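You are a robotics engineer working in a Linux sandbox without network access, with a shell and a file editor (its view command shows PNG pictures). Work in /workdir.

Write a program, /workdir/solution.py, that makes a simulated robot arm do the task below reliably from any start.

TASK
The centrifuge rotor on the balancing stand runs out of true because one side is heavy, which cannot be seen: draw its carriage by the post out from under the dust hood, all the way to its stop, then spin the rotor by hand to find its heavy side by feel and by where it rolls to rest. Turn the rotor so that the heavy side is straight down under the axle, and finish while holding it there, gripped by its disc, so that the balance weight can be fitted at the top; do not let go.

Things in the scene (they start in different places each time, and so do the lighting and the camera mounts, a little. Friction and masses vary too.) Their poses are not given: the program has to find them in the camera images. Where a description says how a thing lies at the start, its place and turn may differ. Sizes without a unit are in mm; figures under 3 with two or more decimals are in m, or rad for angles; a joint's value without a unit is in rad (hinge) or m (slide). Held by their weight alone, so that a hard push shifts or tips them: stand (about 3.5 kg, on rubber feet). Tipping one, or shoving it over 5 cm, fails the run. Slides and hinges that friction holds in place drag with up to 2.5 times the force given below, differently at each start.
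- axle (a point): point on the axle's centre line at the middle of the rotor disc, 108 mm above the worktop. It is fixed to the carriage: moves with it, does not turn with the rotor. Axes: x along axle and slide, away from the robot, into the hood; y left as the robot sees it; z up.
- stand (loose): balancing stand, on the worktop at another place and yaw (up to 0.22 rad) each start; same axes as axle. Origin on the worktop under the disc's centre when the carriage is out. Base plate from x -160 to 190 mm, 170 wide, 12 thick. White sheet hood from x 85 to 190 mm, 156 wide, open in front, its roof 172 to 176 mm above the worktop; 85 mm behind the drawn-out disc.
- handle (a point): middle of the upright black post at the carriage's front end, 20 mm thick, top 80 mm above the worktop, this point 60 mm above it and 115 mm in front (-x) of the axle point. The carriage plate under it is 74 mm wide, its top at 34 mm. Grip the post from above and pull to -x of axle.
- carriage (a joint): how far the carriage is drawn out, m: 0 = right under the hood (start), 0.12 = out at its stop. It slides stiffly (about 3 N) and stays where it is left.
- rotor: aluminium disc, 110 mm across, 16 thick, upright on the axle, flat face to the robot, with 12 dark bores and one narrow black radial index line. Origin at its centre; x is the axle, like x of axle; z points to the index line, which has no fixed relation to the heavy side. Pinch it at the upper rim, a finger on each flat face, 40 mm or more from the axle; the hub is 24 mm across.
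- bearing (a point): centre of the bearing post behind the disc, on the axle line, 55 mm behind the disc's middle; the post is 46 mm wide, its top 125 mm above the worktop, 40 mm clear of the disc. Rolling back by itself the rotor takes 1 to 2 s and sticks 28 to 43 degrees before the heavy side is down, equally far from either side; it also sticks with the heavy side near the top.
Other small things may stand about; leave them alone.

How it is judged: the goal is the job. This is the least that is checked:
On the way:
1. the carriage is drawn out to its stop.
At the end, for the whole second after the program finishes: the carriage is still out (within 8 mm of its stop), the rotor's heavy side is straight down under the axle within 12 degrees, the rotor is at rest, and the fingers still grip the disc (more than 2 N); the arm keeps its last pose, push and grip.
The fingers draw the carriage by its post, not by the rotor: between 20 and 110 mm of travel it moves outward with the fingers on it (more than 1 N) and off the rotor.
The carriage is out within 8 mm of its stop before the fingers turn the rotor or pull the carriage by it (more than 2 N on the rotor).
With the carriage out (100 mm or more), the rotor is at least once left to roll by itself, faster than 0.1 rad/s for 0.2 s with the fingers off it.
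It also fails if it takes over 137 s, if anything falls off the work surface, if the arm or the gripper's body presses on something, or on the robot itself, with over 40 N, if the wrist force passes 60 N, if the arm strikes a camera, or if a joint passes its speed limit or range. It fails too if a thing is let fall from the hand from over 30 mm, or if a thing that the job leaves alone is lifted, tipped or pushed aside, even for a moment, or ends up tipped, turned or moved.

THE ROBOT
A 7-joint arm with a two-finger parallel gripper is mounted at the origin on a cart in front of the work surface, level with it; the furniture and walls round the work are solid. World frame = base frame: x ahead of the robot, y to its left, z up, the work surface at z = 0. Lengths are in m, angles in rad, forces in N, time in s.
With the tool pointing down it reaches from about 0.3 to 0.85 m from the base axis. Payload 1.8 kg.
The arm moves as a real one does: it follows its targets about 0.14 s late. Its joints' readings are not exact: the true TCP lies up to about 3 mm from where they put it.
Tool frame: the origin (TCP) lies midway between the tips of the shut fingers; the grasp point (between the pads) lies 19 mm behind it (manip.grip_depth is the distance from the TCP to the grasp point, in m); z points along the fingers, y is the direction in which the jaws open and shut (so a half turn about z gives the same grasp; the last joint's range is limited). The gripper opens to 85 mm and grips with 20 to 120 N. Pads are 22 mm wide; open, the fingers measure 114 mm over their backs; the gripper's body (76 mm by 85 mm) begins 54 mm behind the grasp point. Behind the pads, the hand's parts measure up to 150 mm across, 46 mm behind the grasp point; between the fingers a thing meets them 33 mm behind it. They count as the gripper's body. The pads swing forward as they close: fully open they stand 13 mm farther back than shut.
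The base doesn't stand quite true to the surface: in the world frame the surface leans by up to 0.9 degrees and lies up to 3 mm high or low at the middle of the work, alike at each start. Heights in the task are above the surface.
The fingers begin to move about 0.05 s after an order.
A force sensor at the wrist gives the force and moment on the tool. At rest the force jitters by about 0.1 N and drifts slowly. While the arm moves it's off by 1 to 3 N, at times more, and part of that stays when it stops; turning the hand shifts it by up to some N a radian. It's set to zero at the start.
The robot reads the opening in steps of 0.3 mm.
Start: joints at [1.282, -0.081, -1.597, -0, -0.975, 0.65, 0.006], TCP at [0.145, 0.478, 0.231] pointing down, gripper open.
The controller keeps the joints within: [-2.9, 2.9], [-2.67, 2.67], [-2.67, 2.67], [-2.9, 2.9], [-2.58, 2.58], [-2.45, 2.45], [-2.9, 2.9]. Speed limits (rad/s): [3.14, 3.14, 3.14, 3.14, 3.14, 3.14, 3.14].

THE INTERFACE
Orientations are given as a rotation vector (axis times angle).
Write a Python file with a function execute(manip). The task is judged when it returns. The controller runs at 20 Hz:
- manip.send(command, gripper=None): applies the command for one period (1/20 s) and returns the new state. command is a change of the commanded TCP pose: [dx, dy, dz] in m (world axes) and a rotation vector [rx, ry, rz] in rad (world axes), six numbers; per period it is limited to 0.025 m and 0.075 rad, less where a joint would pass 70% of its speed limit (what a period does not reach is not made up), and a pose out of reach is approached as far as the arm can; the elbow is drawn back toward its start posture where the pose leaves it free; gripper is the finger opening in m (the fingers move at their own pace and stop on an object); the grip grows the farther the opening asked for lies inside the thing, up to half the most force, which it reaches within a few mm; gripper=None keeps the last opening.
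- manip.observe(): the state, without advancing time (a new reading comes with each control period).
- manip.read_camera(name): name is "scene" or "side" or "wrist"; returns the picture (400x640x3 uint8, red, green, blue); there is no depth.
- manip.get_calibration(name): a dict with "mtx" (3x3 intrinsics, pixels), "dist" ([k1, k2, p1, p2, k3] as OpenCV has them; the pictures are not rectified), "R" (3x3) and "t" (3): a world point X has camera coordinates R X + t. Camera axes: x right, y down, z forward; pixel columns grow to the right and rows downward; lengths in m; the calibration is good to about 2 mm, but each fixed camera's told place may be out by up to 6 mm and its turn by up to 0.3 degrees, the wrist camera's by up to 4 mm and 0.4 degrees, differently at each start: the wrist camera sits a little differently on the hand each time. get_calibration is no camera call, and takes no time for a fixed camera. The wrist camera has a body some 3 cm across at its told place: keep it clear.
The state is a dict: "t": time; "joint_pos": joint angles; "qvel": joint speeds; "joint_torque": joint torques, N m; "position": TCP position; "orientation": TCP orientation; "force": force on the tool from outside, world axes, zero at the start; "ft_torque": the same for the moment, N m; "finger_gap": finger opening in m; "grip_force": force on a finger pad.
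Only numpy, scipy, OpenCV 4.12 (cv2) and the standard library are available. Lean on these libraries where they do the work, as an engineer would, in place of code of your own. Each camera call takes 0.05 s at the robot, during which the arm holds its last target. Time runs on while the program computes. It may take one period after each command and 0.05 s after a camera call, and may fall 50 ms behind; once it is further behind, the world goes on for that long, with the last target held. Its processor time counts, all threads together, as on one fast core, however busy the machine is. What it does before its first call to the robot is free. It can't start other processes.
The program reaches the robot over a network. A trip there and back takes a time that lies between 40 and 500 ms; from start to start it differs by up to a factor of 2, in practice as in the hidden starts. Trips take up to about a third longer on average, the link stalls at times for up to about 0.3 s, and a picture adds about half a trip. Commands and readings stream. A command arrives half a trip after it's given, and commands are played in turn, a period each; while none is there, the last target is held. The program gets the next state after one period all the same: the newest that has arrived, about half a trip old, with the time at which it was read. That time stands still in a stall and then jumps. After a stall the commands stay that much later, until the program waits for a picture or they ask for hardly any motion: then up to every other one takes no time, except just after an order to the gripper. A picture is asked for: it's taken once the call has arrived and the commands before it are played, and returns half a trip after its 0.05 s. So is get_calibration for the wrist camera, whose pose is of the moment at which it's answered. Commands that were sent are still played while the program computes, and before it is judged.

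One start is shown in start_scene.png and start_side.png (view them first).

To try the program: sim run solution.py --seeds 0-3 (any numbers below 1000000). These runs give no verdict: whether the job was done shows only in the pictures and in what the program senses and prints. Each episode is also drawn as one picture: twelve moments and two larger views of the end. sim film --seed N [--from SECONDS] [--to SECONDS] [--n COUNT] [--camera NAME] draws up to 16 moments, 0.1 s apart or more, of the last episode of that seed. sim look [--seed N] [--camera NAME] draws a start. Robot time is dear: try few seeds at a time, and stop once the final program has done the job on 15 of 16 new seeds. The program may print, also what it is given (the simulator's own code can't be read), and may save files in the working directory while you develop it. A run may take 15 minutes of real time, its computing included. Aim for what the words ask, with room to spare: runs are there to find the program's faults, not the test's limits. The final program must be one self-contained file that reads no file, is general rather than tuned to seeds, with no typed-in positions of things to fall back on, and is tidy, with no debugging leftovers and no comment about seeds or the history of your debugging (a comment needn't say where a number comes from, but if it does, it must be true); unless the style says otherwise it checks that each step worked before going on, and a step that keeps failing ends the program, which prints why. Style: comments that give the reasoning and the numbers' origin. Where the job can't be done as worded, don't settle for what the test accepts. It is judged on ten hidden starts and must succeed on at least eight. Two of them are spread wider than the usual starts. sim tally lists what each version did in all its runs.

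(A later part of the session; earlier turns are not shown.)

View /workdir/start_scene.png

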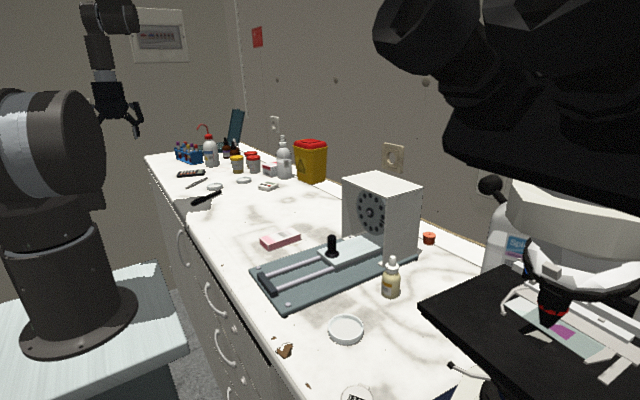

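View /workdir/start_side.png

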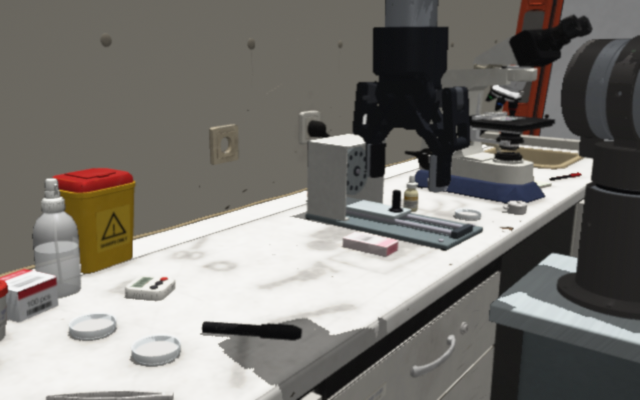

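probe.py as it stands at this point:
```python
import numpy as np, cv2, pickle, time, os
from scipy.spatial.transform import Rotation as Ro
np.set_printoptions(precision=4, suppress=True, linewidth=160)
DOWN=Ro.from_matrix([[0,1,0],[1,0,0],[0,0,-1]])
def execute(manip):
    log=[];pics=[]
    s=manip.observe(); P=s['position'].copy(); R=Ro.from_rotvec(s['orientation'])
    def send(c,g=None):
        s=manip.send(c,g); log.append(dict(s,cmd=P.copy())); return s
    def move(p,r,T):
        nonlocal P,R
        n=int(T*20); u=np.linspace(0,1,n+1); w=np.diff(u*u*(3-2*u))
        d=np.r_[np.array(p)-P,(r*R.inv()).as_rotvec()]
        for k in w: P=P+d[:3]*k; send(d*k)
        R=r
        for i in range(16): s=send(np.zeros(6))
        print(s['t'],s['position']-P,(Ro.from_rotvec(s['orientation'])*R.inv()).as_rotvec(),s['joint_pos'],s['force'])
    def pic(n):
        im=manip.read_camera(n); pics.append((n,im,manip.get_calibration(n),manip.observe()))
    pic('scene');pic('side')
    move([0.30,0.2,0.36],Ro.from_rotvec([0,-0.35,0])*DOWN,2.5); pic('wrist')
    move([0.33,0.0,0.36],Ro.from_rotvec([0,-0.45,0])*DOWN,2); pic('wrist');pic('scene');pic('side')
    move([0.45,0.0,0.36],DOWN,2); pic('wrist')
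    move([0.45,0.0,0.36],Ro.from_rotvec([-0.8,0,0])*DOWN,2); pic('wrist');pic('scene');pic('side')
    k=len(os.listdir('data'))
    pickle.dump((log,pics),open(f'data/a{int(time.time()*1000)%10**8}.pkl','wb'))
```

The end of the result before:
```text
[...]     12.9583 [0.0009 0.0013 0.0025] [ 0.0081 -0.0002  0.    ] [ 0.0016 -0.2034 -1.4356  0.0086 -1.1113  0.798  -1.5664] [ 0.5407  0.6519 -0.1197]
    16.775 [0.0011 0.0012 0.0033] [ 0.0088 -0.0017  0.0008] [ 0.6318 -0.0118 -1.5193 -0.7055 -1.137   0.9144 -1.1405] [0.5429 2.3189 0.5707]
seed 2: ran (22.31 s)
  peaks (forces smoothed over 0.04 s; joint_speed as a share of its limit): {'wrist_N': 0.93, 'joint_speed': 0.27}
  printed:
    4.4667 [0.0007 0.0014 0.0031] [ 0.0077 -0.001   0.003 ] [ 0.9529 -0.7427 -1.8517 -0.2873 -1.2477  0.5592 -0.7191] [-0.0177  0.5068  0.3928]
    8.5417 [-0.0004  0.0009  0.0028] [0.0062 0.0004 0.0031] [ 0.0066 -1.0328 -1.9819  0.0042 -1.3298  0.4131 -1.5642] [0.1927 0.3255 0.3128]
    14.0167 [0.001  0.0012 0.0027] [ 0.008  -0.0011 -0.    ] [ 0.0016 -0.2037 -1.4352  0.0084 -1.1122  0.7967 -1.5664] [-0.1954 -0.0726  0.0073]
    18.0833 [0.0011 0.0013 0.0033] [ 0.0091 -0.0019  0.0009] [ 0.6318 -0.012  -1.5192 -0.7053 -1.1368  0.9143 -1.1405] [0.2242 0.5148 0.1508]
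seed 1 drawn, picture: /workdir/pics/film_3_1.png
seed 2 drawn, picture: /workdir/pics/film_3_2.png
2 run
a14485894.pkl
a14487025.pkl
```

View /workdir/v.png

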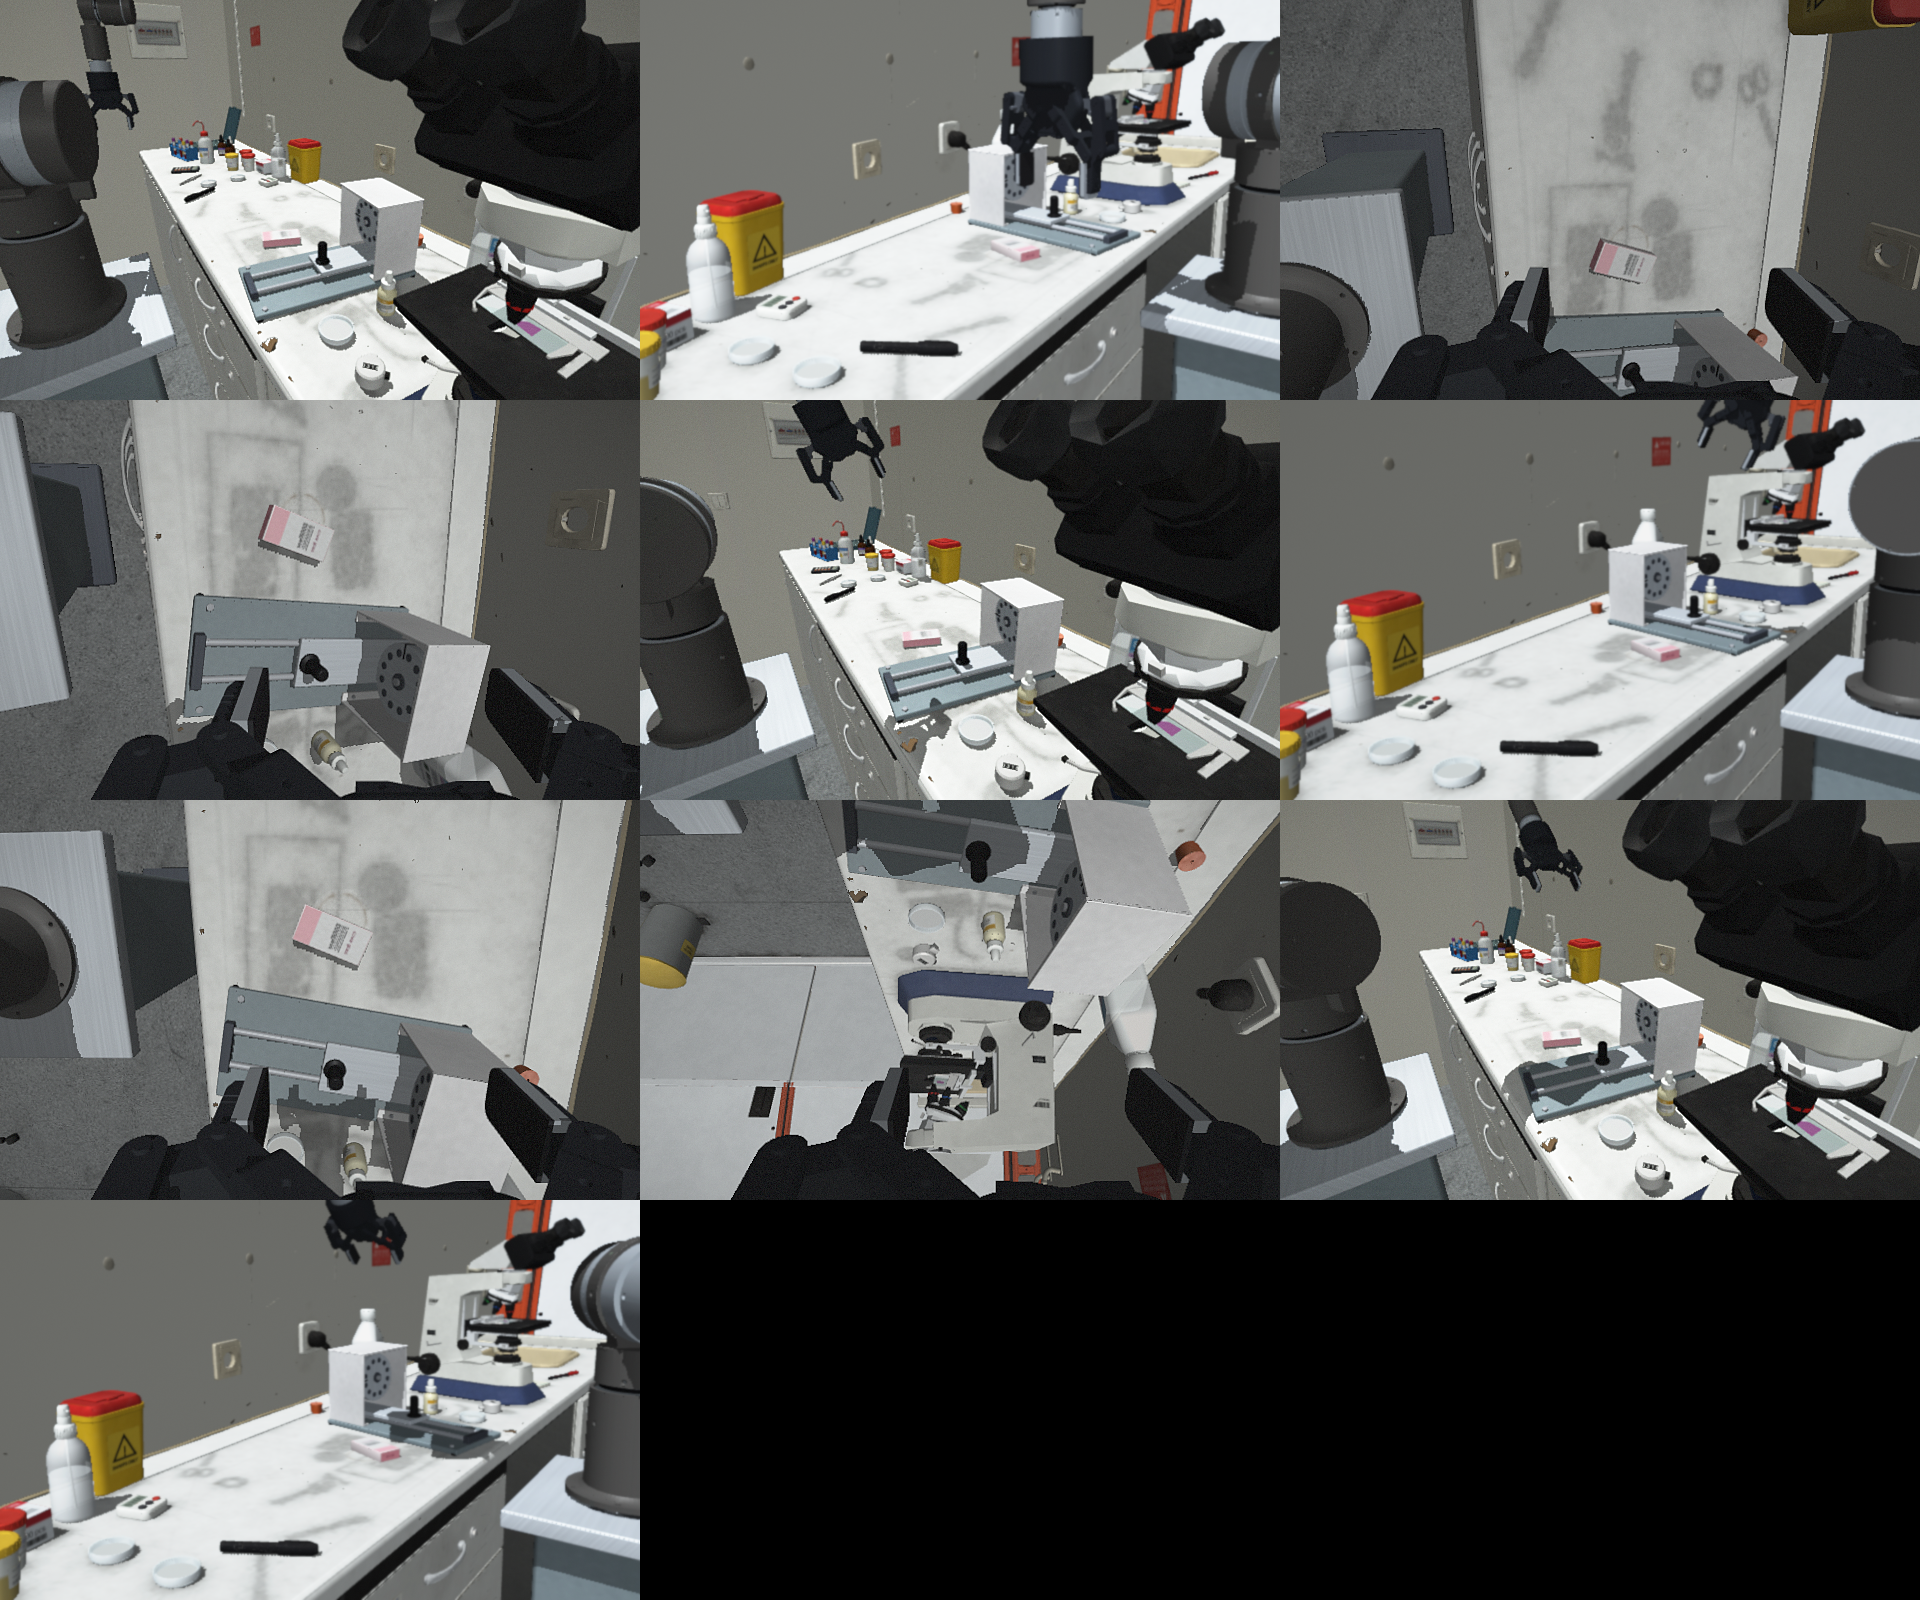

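```bash
cd /workdir; cat > an.py <<'E'
import pickle,glob,cv2,numpy as np
from scipy.spatial.transform import Rotation as Ro
np.set_printoptions(precision=4, suppress=True, linewidth=160)
def ray(c,px):
    d=np.r_[cv2.undistortPoints(np.array([[px]],float),c['mtx'],c['dist'])[0,0],1]; d=c['R'].T@d
    return -c['R'].T@c['t'],d/np.linalg.norm(d)
def tri(l):
    A=0;b=0
    for c,px in l:
        o,d=ray(c,px);M=np.eye(3)-np.outer(d,d);A=A+M;b=b+M@o
    return np.linalg.solve(A,b)
for f in sorted(glob.glob('data/a*')):
    log,pics=pickle.load(open(f,'rb'))
    for n,im,c,s in pics:
        if n=='wrist':
            R=Ro.from_rotvec(s['orientation']); print(R.inv().apply(-c['R'].T@c['t']-s['position']),(R.inv()*Ro.from_matrix(c['R'].T)).as_rotvec(),c['mtx'][0,0])
    print(np.array([s['t'] for s in log[:60]]))
    print(np.array([s['position'][0]-s['cmd'][0] for s in log[:70]]))
C=[p[2] for p in pics]
print('post',tri([(C[3],(309,262)),(C[6],(334,271)),(C[0],(322,245))]))
print('hub',tri([(C[3],(398,282)),(C[0],(367,221))]))
print('stage corner',tri([(C[7],(262,260)),(C[0],(395,299))]))
print('eyepiece',tri([(C[5],(575,25)),(C[0],(365,50))]))
cv2.imwrite('v.png',cv2.resize(pics[3][1][170:390,160:510,::-1],None,fx=4,fy=4,interpolation=cv2.INTER_CUBIC))
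E
python3 an.py
```

View /workdir/v.png

```text
[ 0.0716 -0.0235 -0.1434] [-0.2243 -0.2226  1.5591] 372.0441140527906
[ 0.0716 -0.0235 -0.1434] [-0.2243 -0.2226  1.5591] 372.0441140527906
[ 0.0716 -0.0235 -0.1434] [-0.2243 -0.2226  1.5591] 372.0441140527906
[ 0.0716 -0.0235 -0.1434] [-0.2243 -0.2226  1.5591] 372.0441140527906
[0.9583 1.0083 1.0583 1.1417 1.1917 1.2333 1.2833 1.3333 1.4333 1.4667 1.4667 1.4833 1.5333 1.5833 1.7333 1.7583 1.8083 1.8583 1.9333 1.9833 2.     2.0083
 2.0583 2.1083 2.2333 2.2833 2.3333 2.3833 2.4083 2.45   2.5    2.5833 2.6333 2.675  2.7167 2.7667 2.8333 2.8833 2.9333 2.95   3.     3.05   3.1083 3.1583
 3.2083 3.2167 3.2667 3.3167 3.4333 3.475  3.525  3.575  3.6083 3.6417 3.6917 3.7417 3.7917 3.8417 3.925  3.975 ]
[-0.0002 -0.0007 -0.0016 -0.0028 -0.0044 -0.0062 -0.0083 -0.0107 -0.0133 -0.0162 -0.0193 -0.0226 -0.0262 -0.0292 -0.0281 -0.0313 -0.0339 -0.0363 -0.037
 -0.0386 -0.0421 -0.0462 -0.0475 -0.0488 -0.0443 -0.0451 -0.0457 -0.0461 -0.0486 -0.0495 -0.0495 -0.0463 -0.046  -0.0463 -0.0465 -0.0457 -0.0432 -0.0421
 -0.0409 -0.0425 -0.0409 -0.0391 -0.0365 -0.0344 -0.0322 -0.0331 -0.0304 -0.0275 -0.02   -0.0176 -0.0147 -0.012  -0.0103 -0.0088 -0.0066 -0.0046 -0.0029
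 -0.0016 -0.0002  0.0003  0.0005  0.0006  0.0007  0.0007  0.0007  0.0007  0.0008  0.0006  0.0004 -0.    ]
[ 0.0716 -0.0235 -0.1434] [-0.2243 -0.2226  1.5591] 372.0441140527906
[ 0.0716 -0.0235 -0.1434] [-0.2243 -0.2226  1.5591] 372.0441140527906
[ 0.0716 -0.0235 -0.1434] [-0.2243 -0.2226  1.5591] 372.0441140527906
[ 0.0716 -0.0235 -0.1434] [-0.2243 -0.2226  1.5591] 372.0441140527906
[1.2333 1.2833 1.3333 1.35   1.4    1.45   1.5    1.5583 1.6083 1.6583 1.7083 1.7583 1.8083 1.8583 1.9167 1.9667 2.0167 2.0583 2.1083 2.1583 2.2    2.2
 2.2167 2.2667 2.3167 2.3667 2.5333 2.5667 2.6167 2.6667 2.725  2.775  2.825  2.875  2.9333 2.9833 3.0333 3.05   3.05   3.1    3.15   3.2    3.3    3.35
 3.3917 3.4417 3.4917 3.5417 3.6083 3.6583 3.7083 3.725  3.7417 3.7917 3.8417 3.9667 4.0167 4.0667 4.0917 4.1417]
[-0.0002 -0.0007 -0.0016 -0.0029 -0.0044 -0.0062 -0.0083 -0.0107 -0.0133 -0.0162 -0.0193 -0.0226 -0.0261 -0.0294 -0.0315 -0.0336 -0.0359 -0.0386 -0.0408
 -0.0426 -0.045  -0.0496 -0.0535 -0.0558 -0.0578 -0.0593 -0.0517 -0.0539 -0.0553 -0.0565 -0.0566 -0.0568 -0.0566 -0.0562 -0.0549 -0.0542 -0.0532 -0.0552
 -0.0585 -0.057  -0.0552 -0.0533 -0.0466 -0.0443 -0.0425 -0.0398 -0.0369 -0.0338 -0.0293 -0.0258 -0.0224 -0.0213 -0.0202 -0.0171 -0.0142 -0.008  -0.0059
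 -0.004  -0.0031 -0.0018 -0.0008  0.0002  0.0005  0.0006  0.0006  0.0007  0.0008  0.0006  0.0004  0.    ]
post [ 0.4513 -0.1499  0.0659]
hub [ 0.5522 -0.1784  0.1141]
stage corner [ 0.3341 -0.4606  0.1972]
eyepiece [ 0.2337 -0.4981  0.4213]
```

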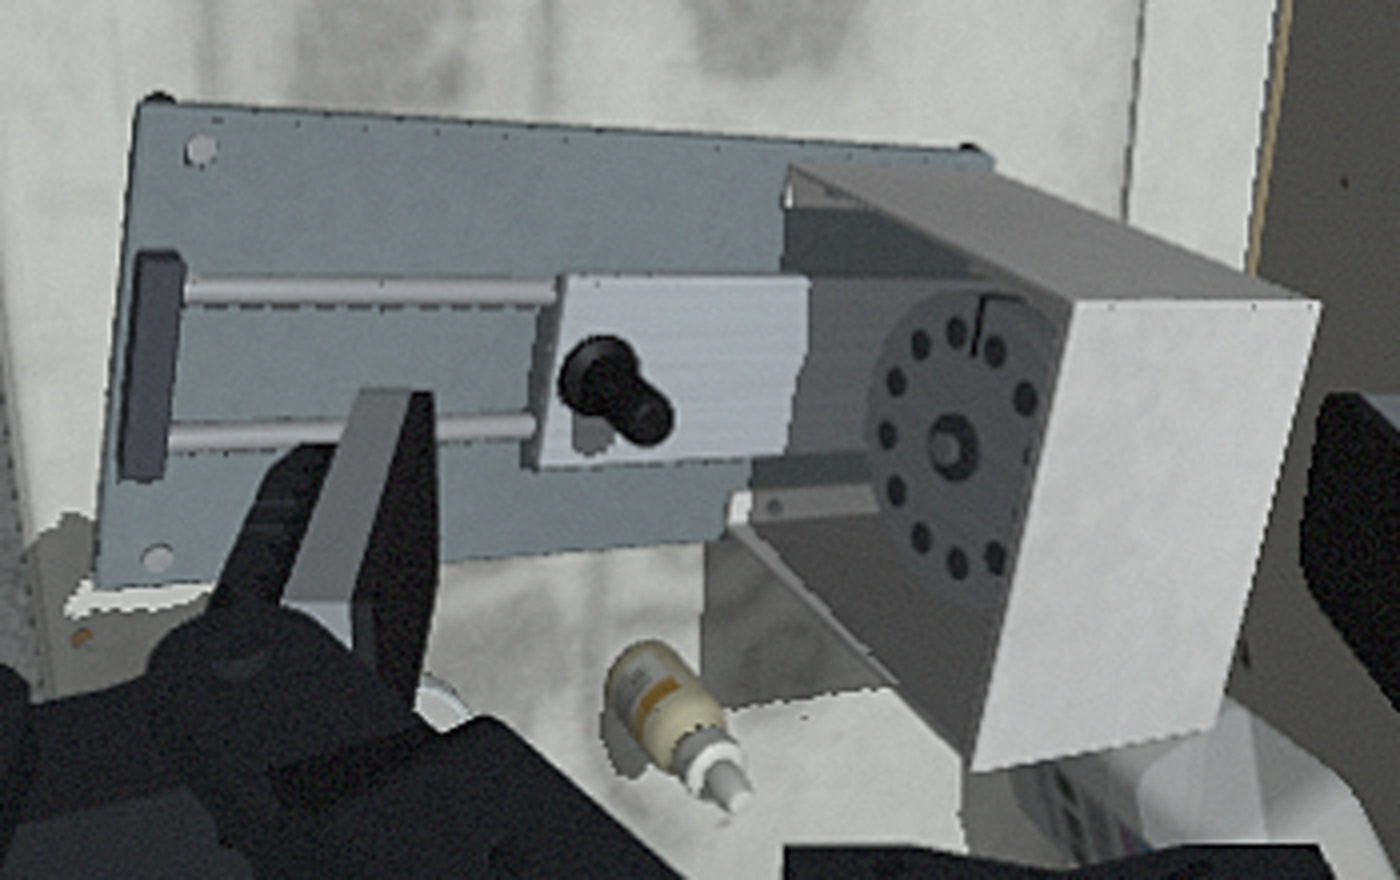

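```bash
cd /workdir; cat > kin.py <<'E'
import pickle,glob,numpy as np
from scipy.spatial.transform import Rotation as Ro
from scipy.optimize import least_squares
np.set_printoptions(precision=4, suppress=True, linewidth=160)
def fk(q,L,sg,pts=False):
    ax=np.array([[0,0,1],[0,1,0],[0,1,0],[0,0,1],[0,1,0],[0,1,0],[0,0,1]])*np.array(sg)[:,None]
    off=[[0,0,0],[L[0],0,L[1]],[L[2],0,L[3]],[L[4],L[5],0],[L[6],0,L[7]],[L[8],0,L[9]],[L[10],L[11],0]]
    q=np.atleast_2d(q);R=Ro.identity(len(q));p=np.zeros((len(q),3));P=[]
    for i in range(7):
        p=p+R.apply(off[i]);P.append(p);R=R*Ro.from_rotvec(q[:,i:i+1]*ax[i])
    p=p+R.apply([0,0,L[12]])
    return (p,R,P) if pts else (p,R)
if __name__=='__main__':
    log=sum([pickle.load(open(f,'rb'))[0] for f in glob.glob('data/a*')],[])[::4]
    q=np.array([s['joint_pos'] for s in log]);p=np.array([s['position'] for s in log]);R=Ro.from_rotvec([s['orientation'] for s in log])
    import itertools
    res=[]
    for sg in itertools.product([1,-1],repeat=7):
        d=fk(q,np.zeros(13),sg)[1].inv()*R; res.append(((d*d.mean().inv()).magnitude().max(),sg,d.mean().as_rotvec()))
    res.sort(key=lambda r:r[0]);print(res[:3]);sg=res[0][1]
    r=least_squares(lambda L:np.r_[(fk(q,L,sg)[0]-p).ravel(),L*1e-4],np.zeros(13));print(r.x,abs(r.fun).max())
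E
python3 kin.py
```

```text
[(np.float64(1.2109499157688882e-15), (1, 1, -1, 1, -1, 1, 1), array([-0.    ,  0.    ,  3.1416])), (np.float64(0.5260043137466835), (1, 1, -1, 1, 1, -1, -1), array([-2.732 , -0.    ,  0.2348])), (np.float64(0.5988287907470864), (-1, 1, -1, 1, 1, -1, 1), array([-0.1068, -2.8597,  0.311 ]))]
[-0.      0.3192  0.      0.3226 -0.      0.0152 -0.      0.4473 -0.      0.1313  0.     -0.0183  0.3295] 4.473399631410774e-05
```

```bash
cd /workdir; cat > base.py <<'E'
import cv2
import numpy as np
from scipy import ndimage
from scipy.optimize import least_squares
from scipy.spatial.transform import Rotation as Rot
DT=0.05
DOWN = Rot.from_matrix([[0, 1, 0], [1, 0, 0], [0, 0, -1]])
class View:
    def __init__(self, picture, lens, R, origin):
        self.shade = np.log(cv2.cvtColor(picture, cv2.COLOR_RGB2GRAY).astype(np.float32) + 8)
        self.mtx, self.dist, self.R, self.origin = lens["mtx"], lens["dist"], R, origin
    def project(self, points):
        cam = (points - self.origin) @ self.R
        xy = cam[..., :2] / np.maximum(cam[..., 2:], 1e-3)
        r2 = np.minimum((xy ** 2).sum(-1, keepdims=True), 2.0)
        k1, k2, _, _, k3 = self.dist
        return xy * (1 + r2 * (k1 + r2 * (k2 + r2 * k3))) * np.diag(self.mtx)[:2] + self.mtx[:2, 2]
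    def sample(self, points, image=None):
        px = self.project(points)
        return ndimage.map_coordinates(self.shade if image is None else image, [px[..., 1], px[..., 0]], order=1, mode="nearest")
def post_candidates(views):
    step=0.003
    x, y = np.meshgrid(np.arange(0.3, 0.75, step), np.arange(-0.45, 0.45, step), indexing="ij")
    axis = np.stack([np.stack([x, y, np.full_like(x, z)], -1) for z in (0.048, 0.059, 0.070)])
    maps=[]
    for v in views:
        across = np.cross(axis[0] - v.origin, [0, 0, 1.0])
        across *= 0.019 / np.linalg.norm(across, axis=-1, keepdims=True)
        beside = np.minimum(v.sample(axis + across), v.sample(axis - across))
        c=(beside - v.sample(axis)).min(0)
        maps.append(ndimage.gaussian_filter(ndimage.maximum_filter(np.clip(c,0,None), 5),2))
    score=np.sqrt(maps[0]*maps[1])
    peaks=np.argwhere((score==ndimage.maximum_filter(score,15))&(score>0.02))
    peaks=sorted(map(tuple,peaks),key=lambda p:-score[p])[:3]
    return [(np.array([x[p],y[p],0.06]),score[p]) for p in peaks]
E
cat base.py - > probe.py <<'E'
import pickle,time
np.set_printoptions(precision=4, suppress=True, linewidth=160)
def execute(manip):
    log=[];pics=[]
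    s=manip.observe(); P=s['position'].copy(); R=Rot.from_rotvec(s['orientation'])
    def send(c,g=None):
        s=manip.send(c,g); log.append(dict(s,cmd=P.copy())); return s
    def move(p,r,T,g=None):
        nonlocal P,R
        n=int(T*20); u=np.linspace(0,1,n+1); w=np.diff(u*u*(3-2*u))
        d=np.r_[np.array(p)-P,(r*R.inv()).as_rotvec()]
        for k in w: P=P+d[:3]*k; send(d*k,g)
        R=r
        for i in range(7): s=send(np.zeros(6))
    def pic(n):
        im=manip.read_camera(n); s=manip.observe(); c=manip.get_calibration(n); pics.append((n,im,c,s))
        print(n,s['t'],s['position']-P,manip.observe()['t'],manip.observe()['position']-P,s['joint_pos'],s['finger_gap'])
        return View(im,c,c['R'].T,-c['R'].T@c['t'])
    move([0.36,0.15,0.32],Rot.from_rotvec([0,-0.3,0])*DOWN,2.0)
    v=[pic('scene'),pic('side')]; t=time.process_time(); c=post_candidates(v); print(c,time.process_time()-t)
    p=c[0][0]
    move(p+[-0.03,0.02,0.16],Rot.from_rotvec([0,-0.5,0])*DOWN,2); pic('wrist')
    move(p+[-0.04,0.02,0.10],Rot.from_rotvec([0,-0.45,0])*DOWN,1,0.045); pic('wrist')
    move(p+[-0.04,0.10,0.08],Rot.from_rotvec([-0.8,0,0])*Rot.from_rotvec([0,-0.45,0])*DOWN,1.5); pic('wrist')
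    pickle.dump((log,pics),open(f'data/b{int(time.time()*1000)%10**8}.pkl','wb'))
E
sim run probe.py --seeds 3-5; python3 - <<'E'
import pickle,glob,cv2,numpy as np
cv2.imwrite('/workdir/v.png',np.vstack([np.hstack([p[1][...,::-1] for p in pickle.load(open(f,'rb'))[1][2:]]) for f in sorted(glob.glob('/workdir/data/b*'))]))
E
```

View /workdir/v.png

```text
seed 3: ran (13.81 s, 0.1 s of it while the program computed)
  peaks (forces smoothed over 0.04 s; joint_speed as a share of its limit): {'wrist_N': 1.68, 'joint_speed': 0.47}
  printed:
    scene 2.8 [0.0002 0.001  0.004 ] 2.8 [0.0002 0.001  0.004 ] [ 0.5886 -0.6887 -1.8894 -0.16   -1.1869  0.4943 -1.0222] 0.085462
    side 3.425 [0.001  0.0012 0.0031] 3.425 [0.001  0.0012 0.0031] [ 0.5878 -0.6857 -1.8895 -0.1598 -1.1852  0.4939 -1.0222] 0.085462
    [(array([ 0.492, -0.126,  0.06 ]), np.float32(1.998343)), (array([ 0.684, -0.414,  0.06 ]), np.float32(0.34627005)), (array([ 0.54 , -0.213,  0.06 ]), np.float32(0.27693415))] 0.181550995
    wrist 6.5333 [0.0006 0.0016 0.0026] 6.9417 [0.0006 0.0014 0.0024] [-0.4011 -0.6871 -2.1524  0.2092 -1.0038  0.2162 -2.0009] 0.085462
    wrist 8.95 [0.0013 0.0012 0.0035] 9.3917 [0.0009 0.0013 0.0028] [-0.3884 -0.6401 -2.2263  0.1907 -0.9724  0.1699 -2.0041] 0.04498
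    wrist 11.9333 [0.0007 0.0011 0.003 ] 12.3167 [0.0009 0.0013 0.003 ] [ 0.7641 -0.299  -2.3199 -0.8843 -0.9606  0.4501 -0.7155] 0.04498
seed 4: ran (14.12 s, 0.12 s of it while the program computed)
  peaks (forces smoothed over 0.04 s; joint_speed as a share of its limit): {'wrist_N': 1.19, 'joint_speed': 0.32}
  printed:
    scene 2.7583 [-0.0001  0.0007  0.0041] 2.7583 [-0.0001  0.0007  0.0041] [ 0.5887 -0.6894 -1.8893 -0.1601 -1.1879  0.4943 -1.0222] 0.085462
    side 3.5167 [0.0009 0.0014 0.0031] 3.5167 [0.0009 0.0014 0.0031] [ 0.5878 -0.6857 -1.8894 -0.1592 -1.1852  0.4938 -1.0222] 0.085462
    [(array([ 0.558, -0.003,  0.06 ]), np.float32(1.0399691)), (array([ 0.681, -0.423,  0.06 ]), np.float32(0.41612116)), (array([ 0.672, -0.393,  0.06 ]), np.float32(0.39596868))] 0.16982374099999997
    wrist 6.6667 [0.001  0.0015 0.0033] 7.1083 [0.001  0.0013 0.0032] [ 0.0571 -0.5205 -2.0613 -0.0217 -0.9051  0.1942 -1.5113] 0.085462
    wrist 9.2 [0.0011 0.0013 0.0032] 9.6667 [0.001  0.0013 0.003 ] [ 0.0551 -0.4672 -2.1285 -0.0188 -0.8695  0.1593 -1.5117] 0.04498
    wrist 12.2333 [0.0006 0.001  0.0031] 12.6083 [0.0006 0.001  0.0032] [ 0.8423  0.1033 -1.9407 -0.8583 -0.8944  0.5553 -0.6523] 0.04498
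seed 5: ran (13.82 s, 0.12 s of it while the program computed)
  peaks (forces smoothed over 0.04 s; joint_speed as a share of its limit): {'wrist_N': 1.26, 'joint_speed': 0.32}
  printed:
    scene 2.825 [-0.      0.0006  0.0042] 2.825 [-0.      0.0006  0.0042] [ 0.5885 -0.6895 -1.8894 -0.1602 -1.1877  0.4943 -1.0222] 0.085462
    side 3.3833 [0.0009 0.0012 0.0031] 3.3833 [0.0009 0.0012 0.0031] [ 0.5878 -0.6857 -1.8895 -0.1597 -1.1853  0.4941 -1.0222] 0.085462
    [(array([0.438, 0.072, 0.06 ]), np.float32(2.1851301)), (array([ 0.696, -0.429,  0.06 ]), np.float32(0.26228696)), (array([ 0.486, -0.048,  0.06 ]), np.float32(0.18932796))] 0.14986637600000002
    wrist 6.4583 [0.0014 0.0016 0.0036] 6.8917 [0.0014 0.0016 0.0036] [ 0.4507 -0.8905 -2.2613 -0.2105 -1.1273  0.1861 -1.1161] 0.085462
    wrist 8.9667 [0.0015 0.0016 0.0032] 9.4333 [0.0014 0.0015 0.0031] [ 0.4323 -0.8562 -2.347  -0.1868 -1.1055  0.1316 -1.1166] 0.04498
    wrist 11.9667 [0.0009 0.0015 0.0026] 12.35 [0.0008 0.0012 0.003 ] [ 1.1409  0.0627 -1.9609 -0.7276 -0.9985  0.6549 -0.4802] 0.04498
seed 3 drawn, picture: /workdir/pics/film_6_3.png
seed 4 drawn, picture: /workdir/pics/film_6_4.png
seed 5 drawn, picture: /workdir/pics/film_6_5.png
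3 run
```

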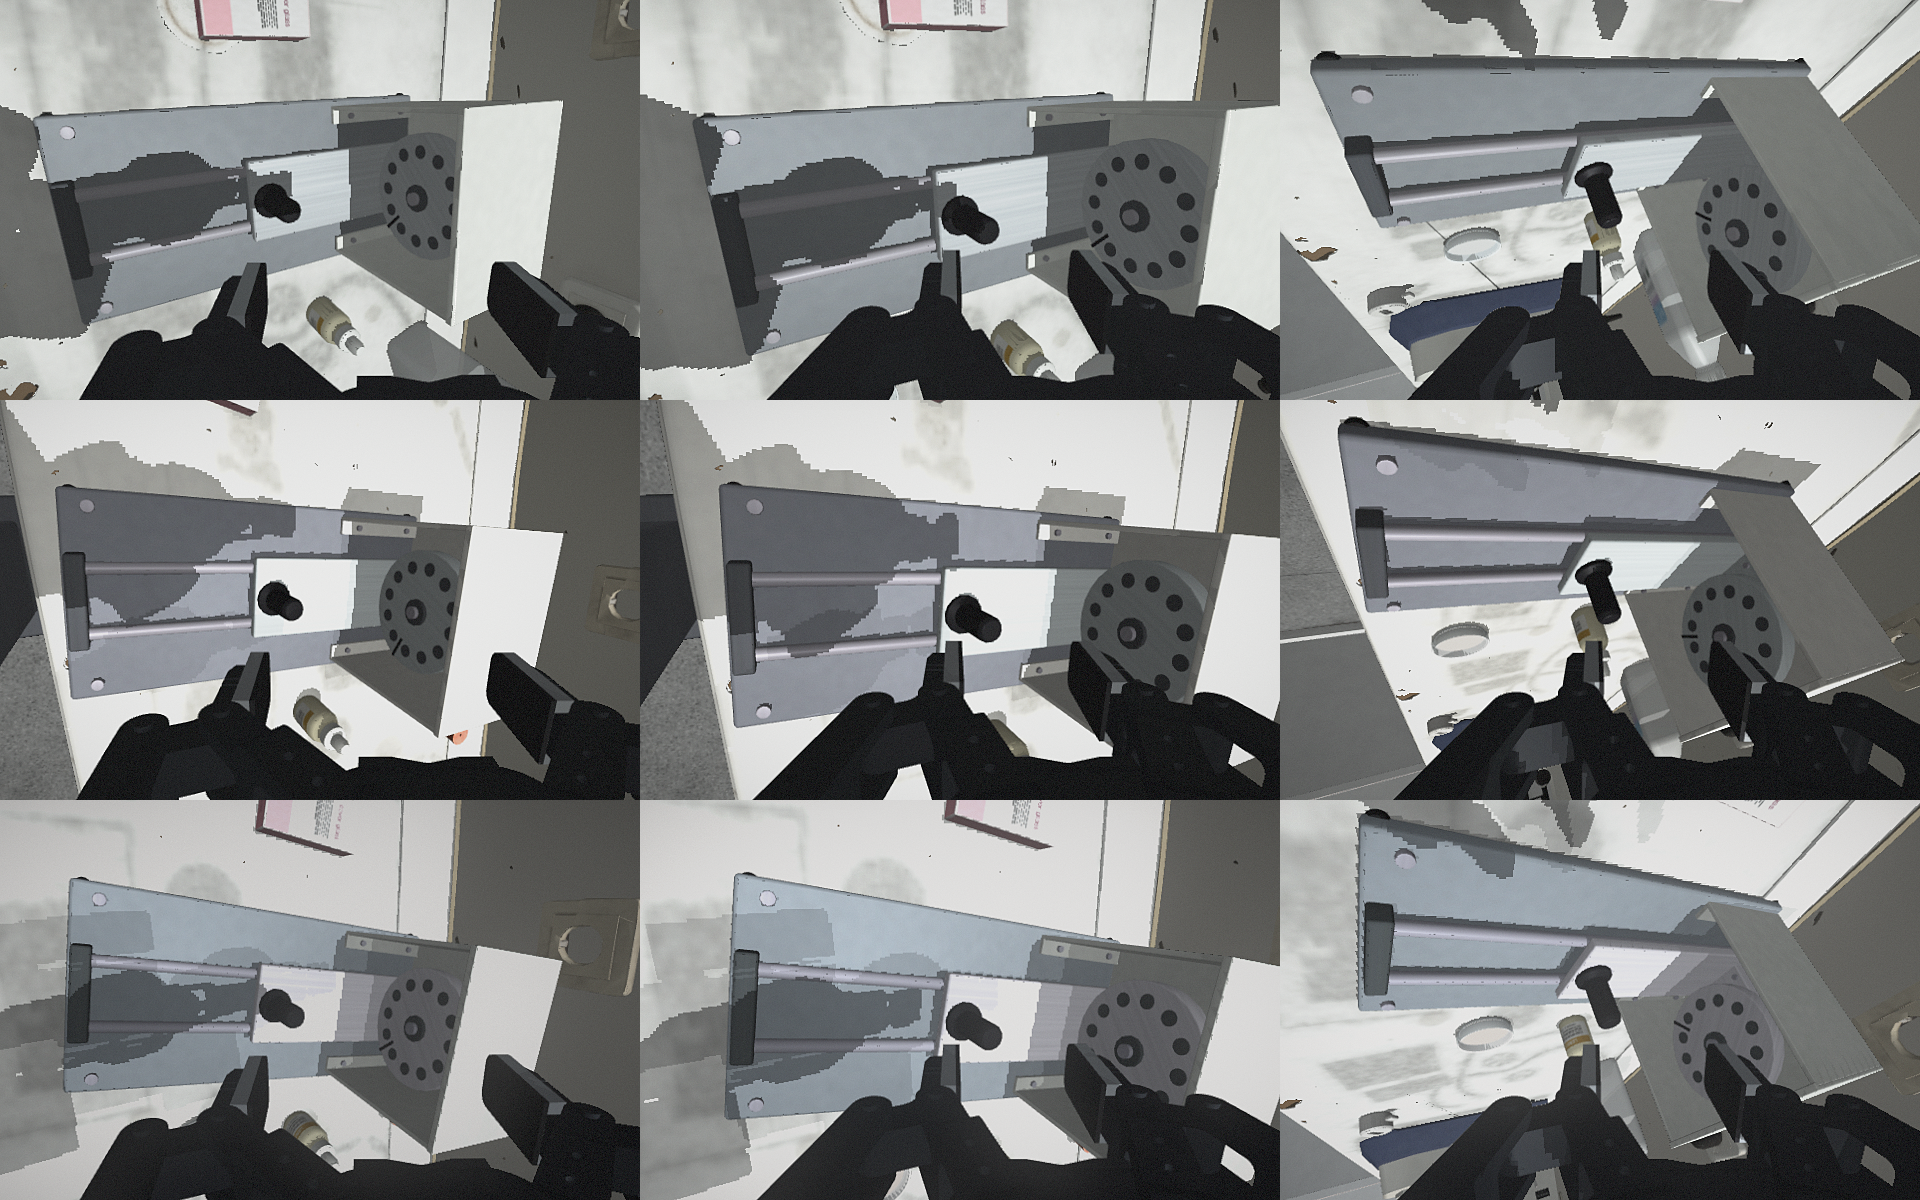

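```bash
cd /workdir; cat > an.py <<'E'
import pickle,glob,cv2,numpy as np,time
from base import *
np.set_printoptions(precision=4, suppress=True, linewidth=160)
def blobs(g):
    p=cv2.SimpleBlobDetector_Params()
    p.minThreshold,p.maxThreshold,p.thresholdStep=15,200,5
    p.minArea,p.maxArea=25,600; p.minConvexity=0.85; p.minInertiaRatio=0.12; p.minDistBetweenBlobs=5
    return np.array([k.pt for k in cv2.SimpleBlobDetector_create(p).detect(cv2.GaussianBlur(g,(0,0),0.8))])
def face(c,yaw,a,r):
    return c+Rot.from_rotvec([0,0,yaw]).apply(np.c_[np.full(len(a),-0.008),-r*np.sin(a),r*np.cos(a)])
out=[]
for f,post in zip(sorted(glob.glob('data/b*')),[(0.492,-0.126),(0.558,-0.003),(0.438,0.072)]):
    log,pics=pickle.load(open(f,'rb')); row=[];obs=[]
    for n,im,c,s in pics[2:]:
        v=View(im,c,c['R'].T,-c['R'].T@c['t']); t=time.process_time(); b=blobs(cv2.cvtColor(im,cv2.COLOR_RGB2GRAY)); t=time.process_time()-t
        rays=np.c_[cv2.undistortPoints(b[:,None],v.mtx,v.dist)[:,0],np.ones(len(b))]@v.R.T
        best=(0,)
        for yaw in np.arange(-.36,.37,.04):
            Y=Rot.from_rotvec([0,0,yaw]); c0=np.r_[post,0.108]+Y.apply([0.115,0,0])
            o=Y.inv().apply(v.origin-c0); d=Y.inv().apply(rays); q=o+d*((-0.008-o[0])/d[:,:1]); z=q[:,2]-1j*q[:,1]
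            for i in np.where(abs(z)<0.07)[0]:
              for j in np.where(abs(abs(z-z[i])-0.0205)<0.004)[0]:
                e=np.exp(1j*np.pi/6); r=(z[j]-z[i])/(e-1); cen=z[i]-r; ring=cen+r*e**np.arange(12)
                D=abs(ring[:,None]-z); sc=np.clip(1-D.min(1)/0.006,0,1).sum()
                if sc>best[0]: best=(sc,yaw,c0+Y.apply([0,-cen.imag,cen.real]),np.angle(r),D.min(1)<0.005,D.argmin(1))
        sc,yaw,c0,ph,ok,idx=best; a=np.arange(12)[ok]*np.pi/6; px=b[idx[ok]]
        r=least_squares(lambda x:(v.project(face(x[:3],x[3],a+x[4],0.039))-px).ravel(),np.r_[c0,yaw,ph],x_scale=[1,1,1,10,10])
        print(len(b),round(t,3),ok.sum(),round(sc,1),r.x[:4],np.degrees(r.x[4])%30,np.sqrt((r.fun**2).mean())); obs.append((v,a+r.x[4],px,r.x))
        im=im[...,::-1].copy()
        for p in b: cv2.circle(im,tuple(int(k) for k in p),2,(0,0,255),-1)
        for p in px: cv2.circle(im,tuple(int(k) for k in p),2,(0,255,0),-1)
        row.append(im)
    R=least_squares(lambda x:np.concatenate([(v.project(face(x[:3],x[3],a+x[5+i],x[4]))-px).ravel() for i,(v,a,px,_) in enumerate(obs[:2])]),np.r_[r.x[:4],0.039,0,0]);print('radius',R.x)
    v,a,px,x=obs[1]; g=np.arange(-60,60,.25)/1000; U,V=np.meshgrid(g,-g)
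    row.append(cv2.cvtColor(np.clip((np.exp(v.sample(face(x[:3],x[3],np.arctan2(U,V).ravel(),np.hypot(U,V).ravel())))-8)*2,0,255).reshape(U.shape).astype(np.uint8),8)[40:440])
    out.append(np.hstack(row[1:]))
cv2.imwrite('v.png',np.vstack(out))
E
python3 an.py
```

View /workdir/v.png

```text
21 0.04 12 10.7 [ 0.6052 -0.1192  0.1124  0.0309] 29.70574923635752 0.8060893043161784
19 0.035 12 11.7 [ 0.6024 -0.1169  0.1142  0.0422] 0.11037506632615646 0.08531307011741388
20 0.039 8 7.9 [ 0.6043 -0.1088  0.1127  0.0435] 0.2572305674052444 0.04558694686877351
radius [ 0.6064 -0.1189  0.1112  0.0365  0.0395  0.0029 -0.0026]
Traceback (most recent call last):
  File "/workdir/an.py", line 26, in <module>
    sc,yaw,c0,ph,ok,idx=best; a=np.arange(12)[ok]*np.pi/6; px=b[idx[ok]]
    ^^^^^^^^^^^^^^^^^^^
ValueError: not enough values to unpack (expected 6, got 1)
```

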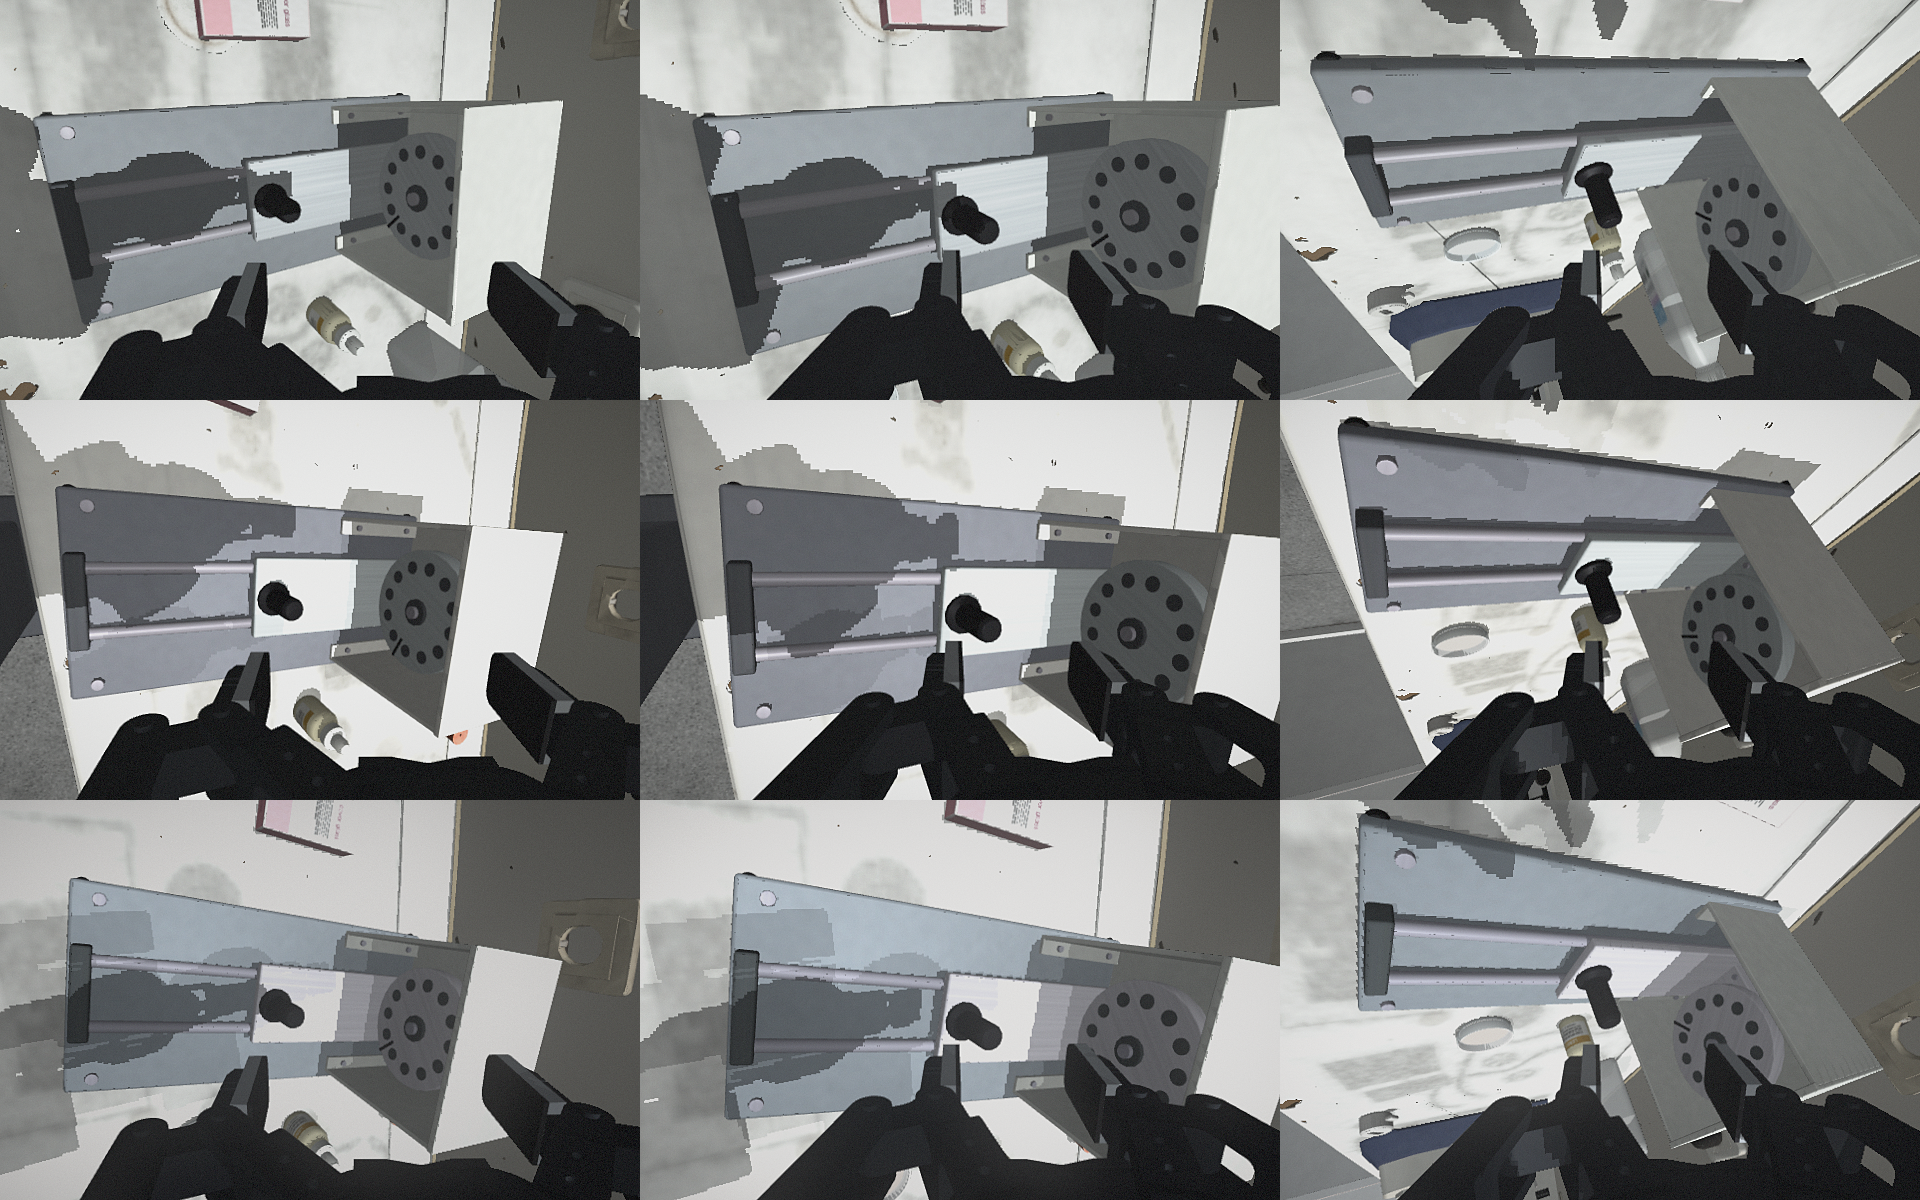

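```bash
cd /workdir; python3 - <<'E'
s=open('an.py').read()
s=s.replace("row=[];obs=[]","row=[];obs=[];post=post_candidates([View(im,c,c['R'].T,-c['R'].T@c['t']) for n,im,c,s in pics[:2]])[0][0][:2];print(post)")
s=s.replace("np.r_[c0,yaw,ph],x_scale=[1,1,1,10,10]","np.r_[c0,yaw,ph],x_scale=[1,1,1,10,10],loss='cauchy',f_scale=0.3").replace("np.r_[r.x[:4],0.039,0,0])","np.r_[r.x[:4],0.039,0,0],loss='cauchy',f_scale=.3)")
open('an.py','w').write(s)
E
python3 an.py
```

View /workdir/v.png

```text
[ 0.492 -0.126]
21 0.044 12 10.7 [ 0.6028 -0.1181  0.1154  0.0376] 29.89700208788176 0.9781680103989082
19 0.042 12 11.7 [ 0.6024 -0.1169  0.1143  0.0422] 0.10969547540705094 0.08537498236882778
20 0.046 8 7.9 [ 0.6043 -0.1088  0.1127  0.0435] 0.25775108637023436 0.04559035802572668
radius [ 0.6083 -0.1192  0.1099  0.042   0.04    0.0044 -0.0001]
[0.438 0.072]
20 0.042 12 10.1 [ 0.5551  0.0645  0.1117 -0.097 ] 10.362879906607063 0.8671386409976186
17 0.045 8 7.7 [ 0.5543  0.065   0.1104 -0.0884] 10.760229930506469 0.17685468719971797
17 0.039 8 7.6 [ 0.5533  0.0693  0.1082 -0.0881] 10.736755013827334 0.1023413103637121
radius [ 0.5629  0.0612  0.1039 -0.0944  0.0405  0.0007 -0.0007]
[ 0.558 -0.003]
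21 0.042 12 10.2 [ 0.6736 -0.0263  0.1124 -0.1793] 4.34993230275947 0.7074866283086476
12 0.038 7 6.7 [ 0.6737 -0.0254  0.1097 -0.1718] 4.674092834823284 0.18688950170629856
16 0.047 9 8.4 [ 0.6734 -0.0207  0.1096 -0.1767] 4.544677800831238 0.06450143235278197
radius [ 0.6838 -0.0312  0.1023 -0.1831  0.0406 -0.0016 -0.0081]
```

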